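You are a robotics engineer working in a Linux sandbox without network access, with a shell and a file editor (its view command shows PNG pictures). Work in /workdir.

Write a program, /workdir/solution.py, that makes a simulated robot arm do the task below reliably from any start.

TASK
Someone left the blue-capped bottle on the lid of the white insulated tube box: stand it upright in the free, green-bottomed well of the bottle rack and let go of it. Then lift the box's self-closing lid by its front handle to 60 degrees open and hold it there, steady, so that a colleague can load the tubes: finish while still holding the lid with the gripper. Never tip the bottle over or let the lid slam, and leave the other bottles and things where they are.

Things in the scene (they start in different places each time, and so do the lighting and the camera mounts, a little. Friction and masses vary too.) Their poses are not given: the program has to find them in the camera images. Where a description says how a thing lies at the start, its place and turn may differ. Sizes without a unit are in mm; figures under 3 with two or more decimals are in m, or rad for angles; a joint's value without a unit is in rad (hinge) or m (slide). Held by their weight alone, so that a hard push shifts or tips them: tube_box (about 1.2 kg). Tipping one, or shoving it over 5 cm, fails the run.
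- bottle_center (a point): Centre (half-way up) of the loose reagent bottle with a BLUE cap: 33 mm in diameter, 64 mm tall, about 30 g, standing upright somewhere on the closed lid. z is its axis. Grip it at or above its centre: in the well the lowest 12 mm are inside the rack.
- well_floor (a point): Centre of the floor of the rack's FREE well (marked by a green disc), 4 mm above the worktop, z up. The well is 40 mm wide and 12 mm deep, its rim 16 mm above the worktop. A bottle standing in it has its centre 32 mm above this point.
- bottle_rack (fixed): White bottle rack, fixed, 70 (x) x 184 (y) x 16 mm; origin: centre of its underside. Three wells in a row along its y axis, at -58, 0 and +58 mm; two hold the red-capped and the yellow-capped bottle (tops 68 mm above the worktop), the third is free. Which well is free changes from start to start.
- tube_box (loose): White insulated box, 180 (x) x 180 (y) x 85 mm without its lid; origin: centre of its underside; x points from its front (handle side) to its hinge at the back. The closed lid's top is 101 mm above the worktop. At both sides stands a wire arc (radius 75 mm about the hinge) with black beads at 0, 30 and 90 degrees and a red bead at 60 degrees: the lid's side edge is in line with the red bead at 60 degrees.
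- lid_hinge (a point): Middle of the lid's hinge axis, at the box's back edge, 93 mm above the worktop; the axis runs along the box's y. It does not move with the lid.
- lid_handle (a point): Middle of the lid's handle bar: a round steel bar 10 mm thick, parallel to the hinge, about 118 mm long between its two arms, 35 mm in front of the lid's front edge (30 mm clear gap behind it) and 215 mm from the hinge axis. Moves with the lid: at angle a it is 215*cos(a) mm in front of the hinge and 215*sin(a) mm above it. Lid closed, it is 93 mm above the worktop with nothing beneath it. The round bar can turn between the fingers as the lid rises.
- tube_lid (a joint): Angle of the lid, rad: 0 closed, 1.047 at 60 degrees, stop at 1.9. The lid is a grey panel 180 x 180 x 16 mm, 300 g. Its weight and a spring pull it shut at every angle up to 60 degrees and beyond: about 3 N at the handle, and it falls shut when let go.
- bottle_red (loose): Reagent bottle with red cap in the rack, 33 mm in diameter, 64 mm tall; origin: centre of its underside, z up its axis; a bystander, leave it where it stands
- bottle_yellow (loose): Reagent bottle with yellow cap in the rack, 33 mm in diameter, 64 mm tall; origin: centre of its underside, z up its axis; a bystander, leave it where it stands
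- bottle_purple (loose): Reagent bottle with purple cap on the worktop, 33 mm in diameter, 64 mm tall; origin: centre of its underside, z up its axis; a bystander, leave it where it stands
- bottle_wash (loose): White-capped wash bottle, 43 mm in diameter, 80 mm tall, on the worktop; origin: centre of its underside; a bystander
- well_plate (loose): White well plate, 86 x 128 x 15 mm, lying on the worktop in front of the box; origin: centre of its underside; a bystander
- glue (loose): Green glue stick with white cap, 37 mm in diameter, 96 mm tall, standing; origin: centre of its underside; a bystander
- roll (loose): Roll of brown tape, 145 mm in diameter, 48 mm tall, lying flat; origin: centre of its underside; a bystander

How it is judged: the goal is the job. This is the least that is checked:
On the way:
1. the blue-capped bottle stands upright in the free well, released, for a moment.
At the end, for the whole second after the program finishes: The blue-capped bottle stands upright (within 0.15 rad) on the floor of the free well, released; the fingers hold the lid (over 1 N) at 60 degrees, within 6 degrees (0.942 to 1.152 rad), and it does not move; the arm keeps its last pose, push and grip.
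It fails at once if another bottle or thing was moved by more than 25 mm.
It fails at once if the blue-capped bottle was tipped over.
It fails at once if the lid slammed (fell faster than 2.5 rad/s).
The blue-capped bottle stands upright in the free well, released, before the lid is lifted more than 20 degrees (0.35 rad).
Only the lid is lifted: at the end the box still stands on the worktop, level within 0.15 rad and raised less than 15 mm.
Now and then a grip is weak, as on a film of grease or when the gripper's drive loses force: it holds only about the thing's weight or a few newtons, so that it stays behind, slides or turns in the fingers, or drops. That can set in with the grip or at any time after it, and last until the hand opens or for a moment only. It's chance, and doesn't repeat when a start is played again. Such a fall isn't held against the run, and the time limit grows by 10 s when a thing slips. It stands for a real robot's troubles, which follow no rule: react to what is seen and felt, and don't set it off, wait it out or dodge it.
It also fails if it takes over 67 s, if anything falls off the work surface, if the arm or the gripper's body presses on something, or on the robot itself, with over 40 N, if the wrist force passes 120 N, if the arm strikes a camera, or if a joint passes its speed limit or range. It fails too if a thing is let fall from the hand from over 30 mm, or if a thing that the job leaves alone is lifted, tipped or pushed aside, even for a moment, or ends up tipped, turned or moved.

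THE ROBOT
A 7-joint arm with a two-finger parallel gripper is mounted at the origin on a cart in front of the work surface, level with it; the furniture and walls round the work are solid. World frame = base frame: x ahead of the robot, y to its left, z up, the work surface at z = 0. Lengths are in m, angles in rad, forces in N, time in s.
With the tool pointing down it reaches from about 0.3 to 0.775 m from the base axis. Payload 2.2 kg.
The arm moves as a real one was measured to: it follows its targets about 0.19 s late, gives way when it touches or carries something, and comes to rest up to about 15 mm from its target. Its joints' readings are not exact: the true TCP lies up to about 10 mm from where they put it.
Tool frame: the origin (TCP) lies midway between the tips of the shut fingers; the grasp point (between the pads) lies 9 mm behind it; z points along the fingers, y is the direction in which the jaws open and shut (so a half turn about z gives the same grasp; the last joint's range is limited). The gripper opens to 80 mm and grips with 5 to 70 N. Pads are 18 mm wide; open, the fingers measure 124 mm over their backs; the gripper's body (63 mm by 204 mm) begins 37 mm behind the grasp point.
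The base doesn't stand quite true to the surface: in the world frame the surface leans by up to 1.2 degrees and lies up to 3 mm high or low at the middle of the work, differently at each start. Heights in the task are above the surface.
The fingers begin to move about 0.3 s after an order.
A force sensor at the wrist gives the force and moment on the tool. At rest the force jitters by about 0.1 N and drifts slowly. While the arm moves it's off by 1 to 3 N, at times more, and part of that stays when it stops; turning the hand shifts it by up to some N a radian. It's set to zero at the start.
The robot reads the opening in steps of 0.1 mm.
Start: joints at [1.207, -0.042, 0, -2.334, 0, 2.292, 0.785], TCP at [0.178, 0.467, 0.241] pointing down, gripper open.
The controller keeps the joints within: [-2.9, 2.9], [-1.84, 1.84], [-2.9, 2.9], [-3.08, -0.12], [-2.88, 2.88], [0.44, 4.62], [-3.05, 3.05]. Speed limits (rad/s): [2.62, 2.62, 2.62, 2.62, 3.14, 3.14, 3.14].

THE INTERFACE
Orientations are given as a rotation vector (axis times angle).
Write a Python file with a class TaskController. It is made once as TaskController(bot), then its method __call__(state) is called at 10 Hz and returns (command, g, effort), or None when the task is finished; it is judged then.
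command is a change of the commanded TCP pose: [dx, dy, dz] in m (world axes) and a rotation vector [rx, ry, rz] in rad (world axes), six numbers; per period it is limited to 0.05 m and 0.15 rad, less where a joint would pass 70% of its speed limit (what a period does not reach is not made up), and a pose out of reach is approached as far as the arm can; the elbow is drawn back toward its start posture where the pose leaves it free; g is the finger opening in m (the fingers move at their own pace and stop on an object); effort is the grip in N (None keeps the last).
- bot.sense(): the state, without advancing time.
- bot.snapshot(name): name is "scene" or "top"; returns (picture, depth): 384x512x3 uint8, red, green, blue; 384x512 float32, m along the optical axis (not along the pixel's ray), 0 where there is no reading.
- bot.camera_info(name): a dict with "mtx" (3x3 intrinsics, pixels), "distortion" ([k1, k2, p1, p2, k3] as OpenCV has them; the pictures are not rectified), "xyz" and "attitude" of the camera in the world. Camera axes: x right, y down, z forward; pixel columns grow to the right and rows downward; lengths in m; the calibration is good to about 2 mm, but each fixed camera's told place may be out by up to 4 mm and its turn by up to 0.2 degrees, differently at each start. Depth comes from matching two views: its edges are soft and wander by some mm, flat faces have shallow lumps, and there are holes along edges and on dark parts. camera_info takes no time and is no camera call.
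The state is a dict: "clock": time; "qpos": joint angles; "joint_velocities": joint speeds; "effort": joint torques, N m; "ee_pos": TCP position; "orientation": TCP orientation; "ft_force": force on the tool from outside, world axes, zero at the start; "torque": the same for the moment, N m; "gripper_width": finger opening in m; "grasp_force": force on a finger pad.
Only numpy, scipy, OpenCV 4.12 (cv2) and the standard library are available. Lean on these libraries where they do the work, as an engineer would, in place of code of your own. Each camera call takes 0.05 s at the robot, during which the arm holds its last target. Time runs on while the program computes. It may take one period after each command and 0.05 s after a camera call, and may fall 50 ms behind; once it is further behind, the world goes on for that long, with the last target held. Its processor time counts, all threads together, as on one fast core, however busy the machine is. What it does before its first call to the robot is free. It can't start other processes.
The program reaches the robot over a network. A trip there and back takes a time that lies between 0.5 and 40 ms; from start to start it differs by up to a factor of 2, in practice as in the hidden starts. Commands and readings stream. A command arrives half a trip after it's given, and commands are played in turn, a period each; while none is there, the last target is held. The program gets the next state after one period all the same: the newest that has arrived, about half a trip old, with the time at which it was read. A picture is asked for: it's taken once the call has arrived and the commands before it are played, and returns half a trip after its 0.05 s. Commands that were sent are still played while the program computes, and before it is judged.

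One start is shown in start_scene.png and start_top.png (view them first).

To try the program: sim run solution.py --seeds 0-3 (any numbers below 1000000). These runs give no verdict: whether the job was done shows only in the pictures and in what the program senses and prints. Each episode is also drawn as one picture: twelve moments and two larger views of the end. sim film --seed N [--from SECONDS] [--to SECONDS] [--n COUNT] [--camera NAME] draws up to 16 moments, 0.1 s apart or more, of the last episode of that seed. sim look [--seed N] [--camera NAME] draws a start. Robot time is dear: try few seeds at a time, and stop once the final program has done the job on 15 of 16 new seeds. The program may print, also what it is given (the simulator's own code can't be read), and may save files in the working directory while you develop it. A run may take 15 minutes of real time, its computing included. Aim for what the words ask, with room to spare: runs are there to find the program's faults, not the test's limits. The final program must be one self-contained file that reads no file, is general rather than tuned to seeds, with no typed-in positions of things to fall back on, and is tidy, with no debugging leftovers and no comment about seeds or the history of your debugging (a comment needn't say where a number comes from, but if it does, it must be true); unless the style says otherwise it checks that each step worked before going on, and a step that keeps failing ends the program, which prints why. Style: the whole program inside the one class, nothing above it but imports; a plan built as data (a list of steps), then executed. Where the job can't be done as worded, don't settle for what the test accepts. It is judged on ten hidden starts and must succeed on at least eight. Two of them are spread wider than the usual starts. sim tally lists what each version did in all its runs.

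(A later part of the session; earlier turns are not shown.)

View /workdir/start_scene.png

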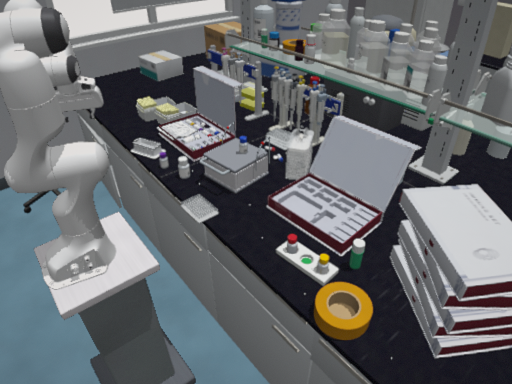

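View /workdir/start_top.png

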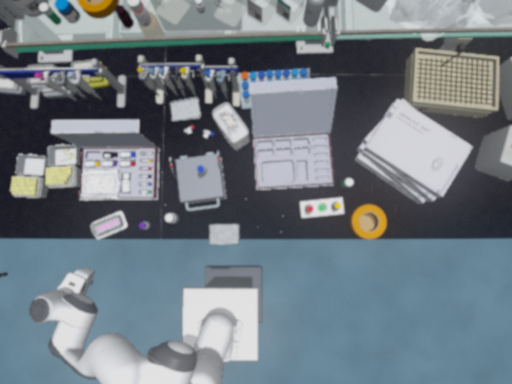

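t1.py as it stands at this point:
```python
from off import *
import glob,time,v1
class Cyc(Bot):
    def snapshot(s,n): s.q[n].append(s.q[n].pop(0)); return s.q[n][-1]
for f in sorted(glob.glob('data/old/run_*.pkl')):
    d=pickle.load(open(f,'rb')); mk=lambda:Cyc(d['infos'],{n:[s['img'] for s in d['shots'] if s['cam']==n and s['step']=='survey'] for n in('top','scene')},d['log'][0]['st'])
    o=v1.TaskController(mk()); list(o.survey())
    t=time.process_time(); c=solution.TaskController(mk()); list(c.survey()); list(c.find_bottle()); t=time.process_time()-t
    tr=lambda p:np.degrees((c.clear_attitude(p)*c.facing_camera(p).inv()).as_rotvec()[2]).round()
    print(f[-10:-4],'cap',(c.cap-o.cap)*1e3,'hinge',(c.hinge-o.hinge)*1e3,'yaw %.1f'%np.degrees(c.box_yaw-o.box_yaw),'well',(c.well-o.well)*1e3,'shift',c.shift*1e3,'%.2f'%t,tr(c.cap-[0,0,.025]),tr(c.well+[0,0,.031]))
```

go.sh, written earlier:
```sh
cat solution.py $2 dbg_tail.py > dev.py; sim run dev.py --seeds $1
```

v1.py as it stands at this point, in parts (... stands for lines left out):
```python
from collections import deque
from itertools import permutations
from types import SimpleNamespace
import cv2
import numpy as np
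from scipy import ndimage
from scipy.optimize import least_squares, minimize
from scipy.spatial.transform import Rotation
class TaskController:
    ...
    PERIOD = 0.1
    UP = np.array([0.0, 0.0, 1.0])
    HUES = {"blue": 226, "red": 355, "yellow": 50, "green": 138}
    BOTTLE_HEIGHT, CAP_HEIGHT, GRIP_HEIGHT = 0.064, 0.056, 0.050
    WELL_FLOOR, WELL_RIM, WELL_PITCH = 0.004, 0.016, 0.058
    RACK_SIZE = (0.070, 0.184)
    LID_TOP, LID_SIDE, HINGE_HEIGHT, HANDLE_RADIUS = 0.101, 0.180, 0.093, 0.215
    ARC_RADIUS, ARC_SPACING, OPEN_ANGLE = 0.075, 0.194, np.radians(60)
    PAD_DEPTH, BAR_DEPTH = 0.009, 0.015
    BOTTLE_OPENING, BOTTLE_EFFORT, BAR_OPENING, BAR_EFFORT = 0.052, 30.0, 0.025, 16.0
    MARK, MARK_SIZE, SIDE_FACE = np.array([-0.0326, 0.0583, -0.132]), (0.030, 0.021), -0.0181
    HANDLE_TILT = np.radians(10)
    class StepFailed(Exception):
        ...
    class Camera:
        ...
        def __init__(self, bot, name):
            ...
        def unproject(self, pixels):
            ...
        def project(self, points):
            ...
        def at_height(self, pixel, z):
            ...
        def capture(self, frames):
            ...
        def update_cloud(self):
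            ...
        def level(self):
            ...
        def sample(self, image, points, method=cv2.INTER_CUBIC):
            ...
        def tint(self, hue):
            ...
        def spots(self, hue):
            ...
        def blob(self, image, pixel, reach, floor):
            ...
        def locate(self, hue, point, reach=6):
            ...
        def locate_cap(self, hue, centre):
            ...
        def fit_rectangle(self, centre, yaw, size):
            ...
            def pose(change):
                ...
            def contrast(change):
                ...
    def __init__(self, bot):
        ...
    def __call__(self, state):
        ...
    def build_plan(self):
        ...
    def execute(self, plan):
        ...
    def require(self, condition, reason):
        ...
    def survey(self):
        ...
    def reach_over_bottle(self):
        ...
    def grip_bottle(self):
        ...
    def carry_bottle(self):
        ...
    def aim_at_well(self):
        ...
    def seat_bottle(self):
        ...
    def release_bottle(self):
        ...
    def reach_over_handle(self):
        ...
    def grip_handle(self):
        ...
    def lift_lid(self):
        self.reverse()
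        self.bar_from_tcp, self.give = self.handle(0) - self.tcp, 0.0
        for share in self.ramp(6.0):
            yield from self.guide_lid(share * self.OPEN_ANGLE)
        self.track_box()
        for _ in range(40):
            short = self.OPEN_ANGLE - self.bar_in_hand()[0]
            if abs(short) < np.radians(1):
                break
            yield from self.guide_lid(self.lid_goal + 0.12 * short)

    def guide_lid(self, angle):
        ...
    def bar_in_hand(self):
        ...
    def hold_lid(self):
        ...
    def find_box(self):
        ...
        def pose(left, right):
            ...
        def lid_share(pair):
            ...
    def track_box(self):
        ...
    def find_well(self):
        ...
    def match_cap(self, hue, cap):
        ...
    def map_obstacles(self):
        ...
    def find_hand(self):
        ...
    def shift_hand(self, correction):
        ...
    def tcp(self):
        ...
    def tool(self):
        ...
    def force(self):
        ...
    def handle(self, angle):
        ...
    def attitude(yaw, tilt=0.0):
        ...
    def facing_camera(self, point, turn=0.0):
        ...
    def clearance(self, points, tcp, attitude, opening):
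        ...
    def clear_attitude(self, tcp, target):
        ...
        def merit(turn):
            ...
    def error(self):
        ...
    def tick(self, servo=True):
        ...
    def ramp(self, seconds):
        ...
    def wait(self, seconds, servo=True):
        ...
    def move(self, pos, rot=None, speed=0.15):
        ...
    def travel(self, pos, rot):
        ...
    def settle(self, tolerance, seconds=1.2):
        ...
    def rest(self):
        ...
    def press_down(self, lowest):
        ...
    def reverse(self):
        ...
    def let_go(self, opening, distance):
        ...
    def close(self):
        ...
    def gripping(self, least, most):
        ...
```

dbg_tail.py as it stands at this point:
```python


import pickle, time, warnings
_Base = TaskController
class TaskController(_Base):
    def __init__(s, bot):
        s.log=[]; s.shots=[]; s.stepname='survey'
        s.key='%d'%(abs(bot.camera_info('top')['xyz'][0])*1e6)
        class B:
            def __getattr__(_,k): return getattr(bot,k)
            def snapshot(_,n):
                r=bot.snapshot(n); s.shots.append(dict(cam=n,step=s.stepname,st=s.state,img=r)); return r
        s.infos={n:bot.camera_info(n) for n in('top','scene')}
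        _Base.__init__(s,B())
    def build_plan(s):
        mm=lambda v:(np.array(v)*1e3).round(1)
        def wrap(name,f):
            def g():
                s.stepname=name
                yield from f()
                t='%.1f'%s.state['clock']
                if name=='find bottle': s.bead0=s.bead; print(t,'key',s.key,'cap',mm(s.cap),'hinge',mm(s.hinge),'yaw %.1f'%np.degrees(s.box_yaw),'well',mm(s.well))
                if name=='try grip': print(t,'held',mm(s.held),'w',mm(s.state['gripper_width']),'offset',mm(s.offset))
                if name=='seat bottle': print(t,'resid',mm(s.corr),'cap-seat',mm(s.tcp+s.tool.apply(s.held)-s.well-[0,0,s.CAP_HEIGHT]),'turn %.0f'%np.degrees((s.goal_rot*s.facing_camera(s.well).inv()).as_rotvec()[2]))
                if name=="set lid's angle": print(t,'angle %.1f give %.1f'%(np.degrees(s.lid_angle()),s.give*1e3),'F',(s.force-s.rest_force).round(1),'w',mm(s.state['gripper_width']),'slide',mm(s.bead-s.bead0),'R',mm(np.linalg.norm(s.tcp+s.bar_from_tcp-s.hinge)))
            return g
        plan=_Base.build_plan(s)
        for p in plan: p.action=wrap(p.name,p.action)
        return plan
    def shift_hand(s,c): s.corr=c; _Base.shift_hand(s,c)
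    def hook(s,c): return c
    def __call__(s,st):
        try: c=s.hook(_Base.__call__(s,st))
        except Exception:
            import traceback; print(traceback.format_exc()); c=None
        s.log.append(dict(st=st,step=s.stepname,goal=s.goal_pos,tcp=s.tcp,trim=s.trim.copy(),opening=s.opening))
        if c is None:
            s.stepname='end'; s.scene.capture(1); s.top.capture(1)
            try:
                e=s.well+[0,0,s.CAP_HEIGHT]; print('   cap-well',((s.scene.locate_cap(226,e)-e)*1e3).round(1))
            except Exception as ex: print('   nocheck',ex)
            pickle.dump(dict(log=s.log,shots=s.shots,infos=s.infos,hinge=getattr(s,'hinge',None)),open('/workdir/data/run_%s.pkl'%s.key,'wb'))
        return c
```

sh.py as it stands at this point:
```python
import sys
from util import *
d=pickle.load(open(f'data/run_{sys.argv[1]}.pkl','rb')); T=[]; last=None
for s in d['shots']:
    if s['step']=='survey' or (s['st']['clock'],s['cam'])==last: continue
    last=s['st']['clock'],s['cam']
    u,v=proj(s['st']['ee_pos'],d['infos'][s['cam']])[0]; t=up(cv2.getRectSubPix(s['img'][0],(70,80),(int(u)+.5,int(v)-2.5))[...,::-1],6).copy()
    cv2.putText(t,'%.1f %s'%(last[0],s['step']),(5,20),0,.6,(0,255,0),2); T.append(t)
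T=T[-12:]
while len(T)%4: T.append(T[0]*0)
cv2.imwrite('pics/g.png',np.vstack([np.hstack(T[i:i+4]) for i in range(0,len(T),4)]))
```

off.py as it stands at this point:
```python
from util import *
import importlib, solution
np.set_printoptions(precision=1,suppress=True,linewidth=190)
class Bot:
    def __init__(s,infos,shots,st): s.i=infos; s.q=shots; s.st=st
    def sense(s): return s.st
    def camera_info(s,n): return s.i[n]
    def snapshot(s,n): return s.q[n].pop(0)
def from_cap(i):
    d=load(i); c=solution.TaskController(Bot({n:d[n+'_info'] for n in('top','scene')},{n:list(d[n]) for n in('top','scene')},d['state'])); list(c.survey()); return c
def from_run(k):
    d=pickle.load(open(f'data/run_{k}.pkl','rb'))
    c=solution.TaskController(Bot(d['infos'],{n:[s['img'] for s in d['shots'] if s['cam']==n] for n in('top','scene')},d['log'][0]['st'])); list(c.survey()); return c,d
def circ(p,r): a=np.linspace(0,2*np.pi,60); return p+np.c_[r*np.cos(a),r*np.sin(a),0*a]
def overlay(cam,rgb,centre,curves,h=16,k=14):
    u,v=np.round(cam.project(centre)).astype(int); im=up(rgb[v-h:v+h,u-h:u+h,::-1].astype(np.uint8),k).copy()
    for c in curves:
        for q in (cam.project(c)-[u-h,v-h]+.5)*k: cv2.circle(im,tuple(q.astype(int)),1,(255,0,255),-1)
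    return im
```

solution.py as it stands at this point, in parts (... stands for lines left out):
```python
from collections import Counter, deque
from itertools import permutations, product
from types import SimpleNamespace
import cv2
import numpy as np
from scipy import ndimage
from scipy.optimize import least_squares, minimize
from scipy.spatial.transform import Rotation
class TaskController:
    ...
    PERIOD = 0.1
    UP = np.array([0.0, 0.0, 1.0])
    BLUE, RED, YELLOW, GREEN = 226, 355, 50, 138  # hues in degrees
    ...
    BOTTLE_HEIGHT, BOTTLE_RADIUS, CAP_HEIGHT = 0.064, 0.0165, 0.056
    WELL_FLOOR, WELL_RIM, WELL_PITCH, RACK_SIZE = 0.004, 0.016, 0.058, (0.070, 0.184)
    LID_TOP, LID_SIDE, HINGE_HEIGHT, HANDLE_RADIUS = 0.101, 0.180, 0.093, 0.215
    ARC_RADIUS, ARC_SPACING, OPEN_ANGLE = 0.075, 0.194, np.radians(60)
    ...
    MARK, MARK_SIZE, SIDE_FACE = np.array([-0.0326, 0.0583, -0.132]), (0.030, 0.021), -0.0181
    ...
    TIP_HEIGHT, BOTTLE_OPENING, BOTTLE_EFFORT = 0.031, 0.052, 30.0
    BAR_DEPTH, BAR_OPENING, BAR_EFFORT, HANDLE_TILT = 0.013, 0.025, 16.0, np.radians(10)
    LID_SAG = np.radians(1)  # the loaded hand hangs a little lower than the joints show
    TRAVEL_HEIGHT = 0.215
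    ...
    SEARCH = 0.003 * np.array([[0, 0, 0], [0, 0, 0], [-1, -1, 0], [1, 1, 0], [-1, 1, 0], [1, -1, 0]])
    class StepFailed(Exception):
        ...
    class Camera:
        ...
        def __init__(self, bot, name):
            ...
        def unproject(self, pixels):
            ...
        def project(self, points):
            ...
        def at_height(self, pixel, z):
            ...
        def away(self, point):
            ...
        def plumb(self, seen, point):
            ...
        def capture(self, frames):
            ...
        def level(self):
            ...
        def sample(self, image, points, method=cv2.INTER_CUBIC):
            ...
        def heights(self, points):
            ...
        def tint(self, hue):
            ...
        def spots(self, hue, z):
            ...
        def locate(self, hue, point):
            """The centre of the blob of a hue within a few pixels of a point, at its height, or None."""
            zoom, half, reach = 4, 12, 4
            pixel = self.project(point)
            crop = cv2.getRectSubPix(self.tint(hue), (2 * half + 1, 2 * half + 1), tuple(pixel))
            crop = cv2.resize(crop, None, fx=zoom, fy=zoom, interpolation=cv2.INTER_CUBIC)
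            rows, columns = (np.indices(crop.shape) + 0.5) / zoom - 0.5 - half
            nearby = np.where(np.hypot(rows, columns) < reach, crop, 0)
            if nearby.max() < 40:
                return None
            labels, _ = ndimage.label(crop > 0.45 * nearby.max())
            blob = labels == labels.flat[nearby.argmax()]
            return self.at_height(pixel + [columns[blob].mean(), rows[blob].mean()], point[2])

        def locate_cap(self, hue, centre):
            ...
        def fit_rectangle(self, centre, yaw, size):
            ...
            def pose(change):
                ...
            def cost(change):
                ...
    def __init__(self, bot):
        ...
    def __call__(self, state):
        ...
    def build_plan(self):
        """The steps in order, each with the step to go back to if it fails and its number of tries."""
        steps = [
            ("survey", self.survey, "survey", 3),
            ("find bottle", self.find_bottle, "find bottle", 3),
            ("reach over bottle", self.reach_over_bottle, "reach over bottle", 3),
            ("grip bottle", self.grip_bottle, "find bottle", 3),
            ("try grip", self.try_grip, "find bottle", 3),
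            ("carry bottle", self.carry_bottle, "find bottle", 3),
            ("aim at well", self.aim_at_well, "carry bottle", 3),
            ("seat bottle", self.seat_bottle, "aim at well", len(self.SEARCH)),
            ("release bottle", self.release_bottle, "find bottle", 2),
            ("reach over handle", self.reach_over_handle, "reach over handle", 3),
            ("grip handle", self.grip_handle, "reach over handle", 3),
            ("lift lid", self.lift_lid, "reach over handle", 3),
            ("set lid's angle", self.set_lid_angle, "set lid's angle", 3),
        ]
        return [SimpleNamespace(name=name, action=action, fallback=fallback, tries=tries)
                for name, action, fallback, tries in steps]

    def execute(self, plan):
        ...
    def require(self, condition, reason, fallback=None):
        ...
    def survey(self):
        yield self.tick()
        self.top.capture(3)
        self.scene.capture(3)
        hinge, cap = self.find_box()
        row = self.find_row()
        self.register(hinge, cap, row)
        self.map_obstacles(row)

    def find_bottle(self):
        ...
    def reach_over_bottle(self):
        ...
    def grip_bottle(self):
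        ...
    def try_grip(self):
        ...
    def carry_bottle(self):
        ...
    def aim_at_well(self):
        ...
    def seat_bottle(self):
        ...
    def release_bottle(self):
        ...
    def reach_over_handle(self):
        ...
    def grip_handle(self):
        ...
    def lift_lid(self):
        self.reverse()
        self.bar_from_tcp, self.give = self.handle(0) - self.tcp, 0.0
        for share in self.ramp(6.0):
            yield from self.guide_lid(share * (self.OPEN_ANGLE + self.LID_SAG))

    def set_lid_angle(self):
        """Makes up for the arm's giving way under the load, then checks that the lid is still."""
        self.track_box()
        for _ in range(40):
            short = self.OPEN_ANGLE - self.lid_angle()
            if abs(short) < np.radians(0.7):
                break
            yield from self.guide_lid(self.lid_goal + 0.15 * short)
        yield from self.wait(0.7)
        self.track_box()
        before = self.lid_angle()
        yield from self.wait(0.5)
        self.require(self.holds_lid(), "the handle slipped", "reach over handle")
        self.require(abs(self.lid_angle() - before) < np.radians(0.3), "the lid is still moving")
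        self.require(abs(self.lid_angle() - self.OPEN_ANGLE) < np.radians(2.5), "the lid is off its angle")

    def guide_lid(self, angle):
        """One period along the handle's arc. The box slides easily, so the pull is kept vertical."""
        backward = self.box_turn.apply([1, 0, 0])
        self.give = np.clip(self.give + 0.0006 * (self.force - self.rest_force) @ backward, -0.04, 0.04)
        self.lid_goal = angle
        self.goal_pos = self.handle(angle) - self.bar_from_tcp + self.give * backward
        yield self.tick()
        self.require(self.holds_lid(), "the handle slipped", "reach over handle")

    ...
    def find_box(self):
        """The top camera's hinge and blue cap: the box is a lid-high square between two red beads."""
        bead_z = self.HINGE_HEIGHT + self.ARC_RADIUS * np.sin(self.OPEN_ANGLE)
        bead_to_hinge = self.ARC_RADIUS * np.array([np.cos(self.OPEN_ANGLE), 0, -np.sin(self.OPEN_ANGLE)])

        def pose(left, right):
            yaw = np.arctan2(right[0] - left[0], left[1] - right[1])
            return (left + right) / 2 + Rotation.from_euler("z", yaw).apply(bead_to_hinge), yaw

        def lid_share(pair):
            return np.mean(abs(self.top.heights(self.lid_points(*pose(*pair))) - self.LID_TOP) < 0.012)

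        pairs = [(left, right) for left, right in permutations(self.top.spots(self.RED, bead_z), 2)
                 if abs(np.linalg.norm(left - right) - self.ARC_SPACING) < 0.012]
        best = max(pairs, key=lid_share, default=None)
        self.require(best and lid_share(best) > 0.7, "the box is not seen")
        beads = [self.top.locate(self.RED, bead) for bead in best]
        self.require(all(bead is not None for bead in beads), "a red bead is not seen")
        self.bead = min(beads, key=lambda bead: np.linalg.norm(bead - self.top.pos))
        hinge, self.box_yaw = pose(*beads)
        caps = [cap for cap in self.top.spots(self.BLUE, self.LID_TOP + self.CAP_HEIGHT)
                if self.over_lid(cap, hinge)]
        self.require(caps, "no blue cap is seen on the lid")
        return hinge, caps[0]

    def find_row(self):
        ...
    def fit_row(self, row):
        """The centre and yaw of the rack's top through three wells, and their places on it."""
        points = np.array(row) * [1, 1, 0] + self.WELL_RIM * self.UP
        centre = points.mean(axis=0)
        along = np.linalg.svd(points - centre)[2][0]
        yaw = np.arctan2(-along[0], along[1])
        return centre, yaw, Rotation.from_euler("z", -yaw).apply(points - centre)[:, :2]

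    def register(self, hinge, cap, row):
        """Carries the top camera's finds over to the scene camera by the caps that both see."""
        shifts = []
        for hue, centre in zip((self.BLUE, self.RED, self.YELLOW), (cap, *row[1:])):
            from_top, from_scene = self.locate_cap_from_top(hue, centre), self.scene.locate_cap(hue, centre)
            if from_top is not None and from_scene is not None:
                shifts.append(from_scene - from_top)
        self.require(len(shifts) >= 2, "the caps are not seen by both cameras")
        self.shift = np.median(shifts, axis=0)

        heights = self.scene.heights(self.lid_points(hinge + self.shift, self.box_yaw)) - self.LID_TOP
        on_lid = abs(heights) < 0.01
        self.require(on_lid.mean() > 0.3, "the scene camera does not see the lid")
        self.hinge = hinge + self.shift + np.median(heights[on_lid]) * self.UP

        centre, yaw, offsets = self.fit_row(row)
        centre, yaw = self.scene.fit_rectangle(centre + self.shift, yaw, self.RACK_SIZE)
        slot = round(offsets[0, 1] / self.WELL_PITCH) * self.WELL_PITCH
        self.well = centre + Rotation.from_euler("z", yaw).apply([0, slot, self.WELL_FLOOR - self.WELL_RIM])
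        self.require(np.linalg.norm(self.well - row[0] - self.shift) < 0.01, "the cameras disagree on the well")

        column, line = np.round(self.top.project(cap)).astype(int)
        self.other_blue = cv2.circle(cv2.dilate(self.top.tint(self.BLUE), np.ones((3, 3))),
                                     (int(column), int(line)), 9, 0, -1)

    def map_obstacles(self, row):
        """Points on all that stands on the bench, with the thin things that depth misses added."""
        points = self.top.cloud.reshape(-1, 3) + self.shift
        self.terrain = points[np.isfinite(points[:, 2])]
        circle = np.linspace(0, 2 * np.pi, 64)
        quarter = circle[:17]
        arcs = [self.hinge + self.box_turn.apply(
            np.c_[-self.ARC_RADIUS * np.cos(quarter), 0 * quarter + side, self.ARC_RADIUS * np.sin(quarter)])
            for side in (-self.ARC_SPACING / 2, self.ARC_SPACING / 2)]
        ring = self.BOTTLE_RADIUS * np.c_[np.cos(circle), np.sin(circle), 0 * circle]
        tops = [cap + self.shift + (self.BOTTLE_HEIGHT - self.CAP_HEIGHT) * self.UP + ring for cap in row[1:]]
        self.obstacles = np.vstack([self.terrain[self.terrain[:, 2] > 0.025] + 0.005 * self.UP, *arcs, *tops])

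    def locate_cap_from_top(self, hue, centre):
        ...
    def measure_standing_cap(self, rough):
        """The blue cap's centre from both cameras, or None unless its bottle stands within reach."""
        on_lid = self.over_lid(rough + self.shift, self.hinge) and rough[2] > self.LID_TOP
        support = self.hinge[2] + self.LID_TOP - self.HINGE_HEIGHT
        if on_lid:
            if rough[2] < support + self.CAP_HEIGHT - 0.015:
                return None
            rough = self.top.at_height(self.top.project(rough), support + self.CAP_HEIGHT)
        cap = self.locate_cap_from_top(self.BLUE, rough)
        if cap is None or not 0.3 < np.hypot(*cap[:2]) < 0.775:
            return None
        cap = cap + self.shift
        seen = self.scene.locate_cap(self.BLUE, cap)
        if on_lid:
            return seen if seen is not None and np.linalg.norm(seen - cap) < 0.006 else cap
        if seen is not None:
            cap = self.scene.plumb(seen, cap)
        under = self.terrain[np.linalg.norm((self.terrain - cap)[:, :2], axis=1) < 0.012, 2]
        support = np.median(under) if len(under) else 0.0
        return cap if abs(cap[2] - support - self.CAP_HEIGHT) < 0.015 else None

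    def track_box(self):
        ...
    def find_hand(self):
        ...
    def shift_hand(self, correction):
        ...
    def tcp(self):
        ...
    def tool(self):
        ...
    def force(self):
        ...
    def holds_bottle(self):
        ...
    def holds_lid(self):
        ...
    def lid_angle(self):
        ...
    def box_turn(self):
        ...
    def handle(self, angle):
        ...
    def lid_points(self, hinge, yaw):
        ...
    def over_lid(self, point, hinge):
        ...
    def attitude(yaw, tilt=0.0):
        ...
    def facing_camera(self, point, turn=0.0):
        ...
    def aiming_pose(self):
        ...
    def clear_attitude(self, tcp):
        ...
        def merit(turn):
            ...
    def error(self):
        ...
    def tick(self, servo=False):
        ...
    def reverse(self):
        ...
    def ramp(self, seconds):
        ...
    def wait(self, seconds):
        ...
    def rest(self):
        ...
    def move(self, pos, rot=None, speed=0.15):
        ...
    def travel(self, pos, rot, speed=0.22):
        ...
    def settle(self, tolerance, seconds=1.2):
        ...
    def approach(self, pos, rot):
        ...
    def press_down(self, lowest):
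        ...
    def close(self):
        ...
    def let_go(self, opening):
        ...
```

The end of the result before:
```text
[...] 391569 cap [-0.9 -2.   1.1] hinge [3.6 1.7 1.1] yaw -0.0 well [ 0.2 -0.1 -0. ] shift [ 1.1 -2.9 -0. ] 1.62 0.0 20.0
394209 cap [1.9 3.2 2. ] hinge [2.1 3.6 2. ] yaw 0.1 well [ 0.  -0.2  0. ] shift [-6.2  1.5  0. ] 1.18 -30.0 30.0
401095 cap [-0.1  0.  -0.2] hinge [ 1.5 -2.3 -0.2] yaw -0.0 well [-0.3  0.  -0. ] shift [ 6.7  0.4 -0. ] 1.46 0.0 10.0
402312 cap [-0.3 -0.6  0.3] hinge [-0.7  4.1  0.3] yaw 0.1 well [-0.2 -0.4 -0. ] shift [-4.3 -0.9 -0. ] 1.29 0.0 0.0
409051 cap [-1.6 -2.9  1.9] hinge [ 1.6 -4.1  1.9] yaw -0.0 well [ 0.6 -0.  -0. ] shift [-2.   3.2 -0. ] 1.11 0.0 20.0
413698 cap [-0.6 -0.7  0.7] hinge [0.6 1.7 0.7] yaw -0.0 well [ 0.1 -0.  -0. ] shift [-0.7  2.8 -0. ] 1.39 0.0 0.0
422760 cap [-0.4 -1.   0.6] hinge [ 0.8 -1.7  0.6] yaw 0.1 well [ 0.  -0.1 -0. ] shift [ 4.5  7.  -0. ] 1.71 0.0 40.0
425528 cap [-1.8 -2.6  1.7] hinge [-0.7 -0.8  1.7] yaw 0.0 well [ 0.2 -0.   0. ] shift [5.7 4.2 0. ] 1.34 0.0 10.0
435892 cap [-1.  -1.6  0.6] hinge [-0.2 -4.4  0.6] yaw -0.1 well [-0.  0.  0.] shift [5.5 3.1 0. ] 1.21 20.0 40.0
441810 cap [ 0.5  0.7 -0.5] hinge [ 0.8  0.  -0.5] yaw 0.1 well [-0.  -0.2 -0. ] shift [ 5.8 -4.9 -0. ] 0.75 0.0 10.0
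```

```bash
cd /workdir; cat > t2.py <<'E'
from off import *
import glob,time
class Cyc(Bot):
    def snapshot(s,n): s.q[n].append(s.q[n].pop(0)); return s.q[n][-1]
for f in sorted(glob.glob('data/old/run_*.pkl')):
    d=pickle.load(open(f,'rb')); mk=lambda:Cyc(d['infos'],{n:[s['img'] for s in d['shots'] if s['cam']==n and s['step']=='survey'] for n in('top','scene')},d['log'][0]['st'])
    c=solution.TaskController(mk()); list(c.survey()); h,cap=c.find_box(); rise=(c.hinge[2]-.093)*c.UP
    o=[c.scene.locate_cap(226,cap+rise)-c.locate_cap_from_top(226,cap)]
    for sy in(-1,1):
        b=c.top.locate(355,h+c.box_turn.apply([-.0375,sy*.097,.065])); q=c.scene.locate(355,b+c.shift+rise); o.append(q-b if q is not None else b*np.nan)
    print(f[-10:-4],*[x[:2]*1e3 for x in o],'median3',c.shift[:2]*1e3)
E
python3 t2.py
```

```text
383355 [-3.7 -3. ] [-3.9  2.4] [-4.5 -3.5] median3 [-2.8 -0.8]
391569 [-3.4 -6.4] [-1.5 -4.1] [-3.7 -6.2] median3 [ 1.1 -2.9]
394209 [-10.8  -5.5] [-10.6  -0.9] [-5.7  0.3] median3 [-6.2  1.5]
401095 [5.2 2.6] [7.  6.5] [7.  4.1] median3 [6.7 0.4]
402312 [-4.1 -5.7] [-2.7 -1.2] [-4.  -5.8] median3 [-4.3 -0.9]
409051 [-5.2  4.3] [-4.3 10.2] [-9.9 -0.3] median3 [-2.   3.2]
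413698 [-2.1  0.5] [1.2 5.6] [-0.6 -0.5] median3 [-0.7  2.8]
422760 [3.3 8. ] [ 5.7 13.1] [5.1 9.4] median3 [4.5 7. ]
425528 [4.5 2.3] [4.2 4.5] [6.2 4.6] median3 [5.7 4.2]
435892 [4.9 5.9] [ 9.9 18.7] [6.9 9. ] median3 [5.5 3.1]
441810 [ 5.6 -4.2] [ 7.2 -0. ] [ 6.4 -2. ] median3 [ 5.8 -4.9]
```

```bash
cd /workdir; python3 - <<'E'
s=open('solution.py').read()
a=s.index("    def register("); b=s.index("    def map_obstacles")
s=s[:a]+'''    def place_box(self, hinge, beads, cap):
        """Carries the top camera's box over to the scene camera by the beads and the cap."""
        heights = self.scene.heights(self.lid_points(hinge, self.box_yaw)) - self.LID_TOP
        on_lid = abs(heights) < 0.01
        self.require(on_lid.mean() > 0.3, "the scene camera does not see the lid")
        rise = np.median(heights[on_lid]) * self.UP
        pairs = [(self.locate_cap_from_top(self.BLUE, cap), self.scene.locate_cap(self.BLUE, cap + rise))]
        pairs += [(bead, self.scene.locate(self.RED, bead + rise)) for bead in beads]
        shifts = self.shifts(pairs)
        self.require(shifts, "the box is not seen by both cameras")
        self.shift = np.median(shifts, axis=0)  # from the top camera's places to the scene camera's
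        self.hinge = hinge + self.shift + rise
        self.bead = min(beads, key=lambda bead: np.linalg.norm(bead - self.top.pos))

    def place_well(self, row):
        """Carries the top camera's well over to the scene camera by the caps, then the rack's edges."""
        pairs = [(self.locate_cap_from_top(hue, cap), self.scene.locate_cap(hue, cap))
                 for hue, cap in zip((self.RED, self.YELLOW), row[1:])]
        shift = np.median([self.shift, *self.shifts(pairs)], axis=0)
        centre, yaw, offsets = self.fit_row(row)
        centre, yaw = self.scene.fit_rectangle(centre + shift, yaw, self.RACK_SIZE)
        slot = round(offsets[0, 1] / self.WELL_PITCH) * self.WELL_PITCH
        self.well = centre + Rotation.from_euler("z", yaw).apply([0, slot, self.WELL_FLOOR - self.WELL_RIM])
        self.require(np.linalg.norm(self.well - row[0] - shift) < 0.01, "the cameras disagree on the well")

    @staticmethod
    def shifts(pairs):
        return [(scene - top) * [1, 1, 0] for top, scene in pairs if top is not None and scene is not None]

'''+s[b:]
s=s.replace('''        hinge, cap = self.find_box()
        row = self.find_row()
        self.register(hinge, cap, row)
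        self.map_obstacles(row)
''','''        hinge, beads, cap = self.find_box()
        self.place_box(hinge, beads, cap)
        row = self.find_row()
        self.place_well(row)
        self.map_obstacles(row)
        other_blue = cv2.dilate(self.top.tint(self.BLUE), np.ones((3, 3)))
        self.other_blue = cv2.circle(other_blue, np.round(self.top.project(cap)).astype(int).tolist(), 9, 0, -1)
''')
s=s.replace('''        self.bead = min(beads, key=lambda bead: np.linalg.norm(bead - self.top.pos))
        hinge, self.box_yaw''','''        hinge, self.box_yaw''')
s=s.replace("return hinge, caps[0]","return hinge, beads, caps[0]").replace("The top camera's hinge and blue cap: the box is a lid-high square between two red beads.","The top camera's hinge, beads and blue cap. The box is a lid-high square by two red beads.")
s=s.replace("np.linalg.norm(seen - cap) < 0.006 else cap","np.linalg.norm(seen - cap) < 0.008 else cap")
s=s.replace("zoom, half, reach = 4, 12, 4","zoom, half, reach = 4, 12, 4")
open('solution.py','w').write(s)
E
python3 t1.py; sh go.sh 11-16
```

```text
383355 cap [ 0.5  0.4 -0.6] hinge [ 0.   0.4 -0.6] yaw 0.0 well [-0.1 -0.   0. ] shift [-4.1 -3.   0. ] 1.49 0.0 30.0
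391569 cap [-1.1 -1.9  1. ] hinge [-0.8 -1.5  1. ] yaw -0.0 well [ 0.2 -0.1  0. ] shift [-3.3 -6.1  0. ] 1.60 0.0 20.0
394209 cap [-2.4 -3.7  2.2] hinge [-2.5  0.8  2.2] yaw 0.1 well [ 0.  -0.2  0. ] shift [-10.8  -1.3   0. ] 1.39 40.0 40.0
401095 cap [ 0.1  0.2 -0.3] hinge [ 1.6  2.  -0.3] yaw -0.0 well [-0. -0.  0.] shift [6.8 4.7 0. ] 1.80 0.0 10.0
402312 cap [-0.2 -0.5  0.1] hinge [-0.2 -0.4  0.1] yaw 0.1 well [-0.2 -0.4  0. ] shift [-3.7 -5.3  0. ] 1.55 0.0 0.0
409051 cap [-1.8 -3.   1.9] hinge [-1.6 -3.   1.9] yaw -0.0 well [ 0.6 -0.  -0. ] shift [-5.2  4.3  0. ] 1.18 0.0 10.0
413698 cap [-0.7 -0.9  0.8] hinge [ 0.3 -0.8  0.8] yaw -0.0 well [ 0.1 -0.   0. ] shift [-1.1  0.4  0. ] 1.38 0.0 0.0
422760 cap [-0.6 -0.9  0.7] hinge [1.4 0.2 0.7] yaw 0.1 well [0.2 0.1 0. ] shift [5.2 9.  0. ] 1.48 0.0 40.0
425528 cap [-1.7 -2.6  1.7] hinge [-1.9 -1.2  1.7] yaw 0.0 well [ 0.1 -0.2  0. ] shift [4.5 3.8 0. ] 1.51 0.0 20.0
435892 cap [-1.  -1.6  0.6] hinge [1.6 1.5 0.6] yaw -0.1 well [0.  0.2 0. ] shift [7.3 9.  0. ] 1.35 20.0 30.0
441810 cap [ 0.3  0.5 -0.4] hinge [ 1.5  3.  -0.4] yaw 0.1 well [ 0.1 -0.1  0. ] shift [ 6.4 -1.9  0. ] 1.02 0.0 10.0
seed 11: ran (43.29 s, 0.2 s of it while the program computed)
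  peaks (forces smoothed over 0.04 s; joint_speed as a share of its limit): {'wrist_N': 6.87, 'joint_speed': 0.25}
  printed:
    1.1 key 380606 cap [535.7  65.6 157.7] hinge [652.4  29.6  93.7] yaw -27.6 well [ 418.6 -400.     4. ]
    10.2 held [ -0.2  -0.  -25.3] w 30.5 offset [-9.6  0.2  0.2]
    19.3 resid [2.2 2.9 0. ] cap-seat [ 0.6 -0.5  0.5] turn -0
    41.9 angle 59.0 give -32.0 F [-0.3  0.6 -7.1] w 9.4 slide [-0.3 -4.5  0. ] R 220.9
    Done: the bottle is racked and the lid is held at 59 degrees.
       cap-well [ 1.6 -0.2  0. ]
seed 12: ran (42.95 s, 0.15 s of it while the program computed)
  peaks (forces smoothed over 0.04 s; joint_speed as a share of its limit): {'wrist_N': 6.86, 'joint_speed': 0.3}
  printed:
    1.1 key 375283 cap [645.9  43.3 156.2] hinge [692.7  89.5  92.2] yaw 0.5 well [ 431.9 -222.     4. ]
    10.9 held [  0.2  -0.  -24.7] w 31.4 offset [-0.7  5.3 -3.3]
    19.4 resid [-1.1 -0.9  0. ] cap-seat [ 0.4 -0.2 -0.6] turn -0
    41.5 angle 59.3 give -30.2 F [-0.5 -0.7 -6.4] w 9.4 slide [ 0.  -0.2  0. ] R 220.9
    Done: the bottle is racked and the lid is held at 59 degrees.
       cap-well [0.2 0.4 0. ]
seed 13: ran (42.08 s, 0.2 s of it while the program computed)
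  peaks (forces smoothed over 0.04 s; joint_speed as a share of its limit): {'wrist_N': 7.36, 'joint_speed': 0.25}
  printed:
    1.0 key 433340 cap [564.4 125.1 157.1] hinge [672.1  94.2  93.1] yaw 2.6 well [ 410.9 -196.5    4. ]
    9.9 held [  0.   -0.  -24.6] w 30.6 offset [-2.3  7.2 -0.7]
    18.5 resid [ 0.3 -0.2  0. ] cap-seat [ 0.5 -0.3  0.4] turn -0
    40.6 angle 59.6 give -33.7 F [-0.9 -0.4 -6.8] w 9.4 slide [-2.1  1.   0. ] R 220.4
    Done: the bottle is racked and the lid is held at 60 degrees.
       cap-well [-0.5  1.2  0. ]
seed 14: ran (42.72 s, 0.15 s of it while the program computed)
  peaks (forces smoothed over 0.04 s; joint_speed as a share of its limit): {'wrist_N': 7.07, 'joint_speed': 0.3}
  printed:
    1.1 key 376314 cap [549.3 -21.8 157.9] hinge [680.   29.7  93.9] yaw 4.4 well [ 488.  -357.8    4. ]
    10.4 held [ -0.1  -0.  -24.8] w 31.2 offset [-1.3 11.3 -0.1]
    19.2 resid [1.7 4.  0. ] cap-seat [-0.  -0.3  1.1] turn -0
    41.3 angle 59.4 give -25.5 F [-0.4 -0.8 -6.7] w 9.4 slide [-3.7 -0.4  0. ] R 219.3
    Done: the bottle is racked and the lid is held at 59 degrees.
       cap-well [ 2.1 -0.4  0. ]
seed 15: ran (43.61 s, 0.06 s of it while the program computed)
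  peaks (forces smoothed over 0.04 s; joint_speed as a share of its limit): {'wrist_N': 6.85, 'joint_speed': 0.39}
  printed:
    1.0 key 387678 cap [617.7  16.5 157.3] hinge [661.6  65.6  93.3] yaw -9.7 well [ 445.4 -222.6    4. ]
    11.4 held [  0.1  -0.  -25.5] w 31.4 offset [-3.9 -2.1  2.4]
    20.3 resid [-0.8  0.1  0. ] cap-seat [ 0.1 -0.2  0.3] turn 50
    42.2 angle 59.3 give -29.6 F [-0.3  0.7 -7.1] w 9.4 slide [-1.6 -2.8  0. ] R 220.4
    Done: the bottle is racked and the lid is held at 59 degrees.
       cap-well [ 3.3 -0.4  0. ]
seed 16: ran (42.44 s, 0.12 s of it while the program computed)
  peaks (forces smoothed over 0.04 s; joint_speed as a share of its limit): {'wrist_N': 7.0, 'joint_speed': 0.28}
  printed:
    1.0 key 394854 cap [546.4 -45.4 157. ] hinge [681.  -6.  93.] yaw -0.4 well [ 484.2 -327.7    4. ]
    10.2 held [ -0.6  -0.  -24.2] w 31.2 offset [ 5.6 11.8 -4.3]
    18.6 resid [0.8 2.1 0. ] cap-seat [ 0.2  0.1 -0.1] turn -0
    41.0 angle 59.4 give -36.0 F [-0.5 -0.3 -7. ] w 9.4 slide [-0.7 -0.   0. ] R 221.5
    Done: the bottle is racked and the lid is held at 59 degrees.
       cap-well [0.5 0.4 0. ]
seed 11 drawn, picture: /workdir/pics/film_27_11.png
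seed 12 drawn, picture: /workdir/pics/film_27_12.png
seed 13 drawn, picture: /workdir/pics/film_27_13.png
seed 14 drawn, picture: /workdir/pics/film_27_14.png
seed 15 drawn, picture: /workdir/pics/film_27_15.png
seed 16 drawn, picture: /workdir/pics/film_27_16.png
6 run
```

```bash
cd /workdir; python3 - <<'E'
s=open('solution.py').read()
s=s.replace("self.bar_from_tcp, self.give = self.handle(0) - self.tcp, 0.0","self.tcp_from_bar = self.tcp - self.handle(0)")
s=s.replace("            yield from self.guide_lid(share * (self.OPEN_ANGLE + self.LID_SAG))","            yield from self.guide_lid(share * self.OPEN_ANGLE)")
s=s.replace("            yield from self.guide_lid(self.lid_goal + 0.15 * short)","""            self.tcp_from_bar[2] += 0.2 * short * self.HANDLE_RADIUS * np.cos(self.OPEN_ANGLE)
            yield from self.guide_lid(self.OPEN_ANGLE)""")
s=s.replace('''        self.give = np.clip(self.give + 0.0006 * (self.force - self.rest_force) @ backward, -0.04, 0.04)
        self.lid_goal = angle
        self.goal_pos = self.handle(angle) - self.bar_from_tcp + self.give * backward
''','''        self.tcp_from_bar += 0.0006 * ((self.force - self.rest_force) @ backward) * backward
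        self.goal_pos = self.handle(angle) + self.tcp_from_bar
''')
open('solution.py','w').write(s)
s=open('dbg_tail.py').read()
s=s.replace("'angle %.1f give %.1f'%(np.degrees(s.lid_angle()),s.give*1e3)","'angle %.1f'%np.degrees(s.lid_angle()),'lead',mm(s.tcp_from_bar)").replace("s.tcp+s.bar_from_tcp-s.hinge","s.tcp-s.BAR_DEPTH*s.tool.apply(s.UP)-s.hinge")
open('dbg_tail.py','w').write(s)
E
cat > chk.py <<'E'
from off import *
import sys,glob
T=[]
for k in sys.argv[1:]:
    c,d=from_run(k); r=c.box_turn; L=d['log']; out=[k]
    rel=[l for l in L if l['step']=='release bottle']
    if rel:
        p0=rel[0]['tcp']; out.append('release drift %.1f'%(1e3*max(np.linalg.norm((l['tcp']-p0)[:2]) for l in rel if l['tcp'][2]-p0[2]<.035)))
    for st in('grip bottle','grip handle'):
        g=[l for l in L if l['step']==st]; a=[l for l in g if l['opening']>0]; end=a[-1]['goal']; ax=R.from_rotvec(a[-1]['st']['orientation']).apply(c.UP)
        e=[np.linalg.norm(np.cross(l['tcp']-end,ax)) for l in a if (end-l['tcp'])@ax<(.035 if st=='grip bottle' else .022)]
        f=[np.linalg.norm(l['st']['ft_force']-a[-1]['st']['ft_force']) for l in g[-25:]]
        out.append('%s: off-line %.1f F %.1f t %.1f'%(st,1e3*max(e),max(f),len(g)/10))
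    q=np.array([l['st']['qpos'] for l in L]); out.append('q5 %.2f q6 %.2f'%(abs(q[:,4]).max(),q[:,5].max()))
    print(*out,sep=' | ')
    s=[s for s in d['shots'] if s['step']=='end']; a=np.radians(60); t=np.linspace(0,.18,20)[:,None]; h=d['hinge']
    rad=np.array([-np.cos(a),0,np.sin(a)]); n=np.array([np.sin(a),0,np.cos(a)])
    cv=[h+r.apply(t*rad+[0,y,0]+o*n) for y,o in((-.09,.008),(-.09,-.008))]+[h+r.apply(t*[-1,0,0]+[0,-.09,z]) for z in(-.008,-.093)]+[h+r.apply(.18*rad+.008*n+(t-.09)*[0,1,0])]
    T.append(overlay(c.scene,s[0]['img'][0],h+r.apply([-.06,-.06,.06]),cv,38,8))
while len(T)%3: T.append(T[0]*0)
cv2.imwrite('pics/g.png',np.vstack([np.hstack(T[i:i+3]) for i in range(0,len(T),3)]))
E
sed -i "s/{n:\[s\['img'\] for s in d\['shots'\] if s\['cam'\]==n\] for n in('top','scene')},d\['log'\]\[0\]\['st'\])); list(c.survey())/&/" off.py
python3 chk.py 380606 375283 433340 376314 387678 394854
```

View /workdir/pics/g.png

```text
380606 | release drift 3.6 | grip bottle: off-line 2.9 F 1.3 t 4.6 | grip handle: off-line 0.9 F 1.0 t 4.9 | q5 0.43 q6 2.88
375283 | release drift 3.0 | grip bottle: off-line 2.1 F 1.4 t 4.7 | grip handle: off-line 0.9 F 2.3 t 5.0 | q5 0.21 q6 3.01
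433340 | release drift 3.2 | grip bottle: off-line 0.9 F 1.2 t 4.4 | grip handle: off-line 0.9 F 5.9 t 5.0 | q5 0.10 q6 2.99
376314 | release drift 3.7 | grip bottle: off-line 2.4 F 1.3 t 4.5 | grip handle: off-line 0.8 F 2.3 t 5.1 | q5 0.10 q6 3.04
387678 | release drift 2.5 | grip bottle: off-line 3.0 F 1.3 t 5.2 | grip handle: off-line 0.9 F 1.1 t 4.9 | q5 0.27 q6 2.99
394854 | release drift 2.9 | grip bottle: off-line 1.6 F 1.5 t 4.2 | grip handle: off-line 0.9 F 4.5 t 4.9 | q5 0.11 q6 3.01
```

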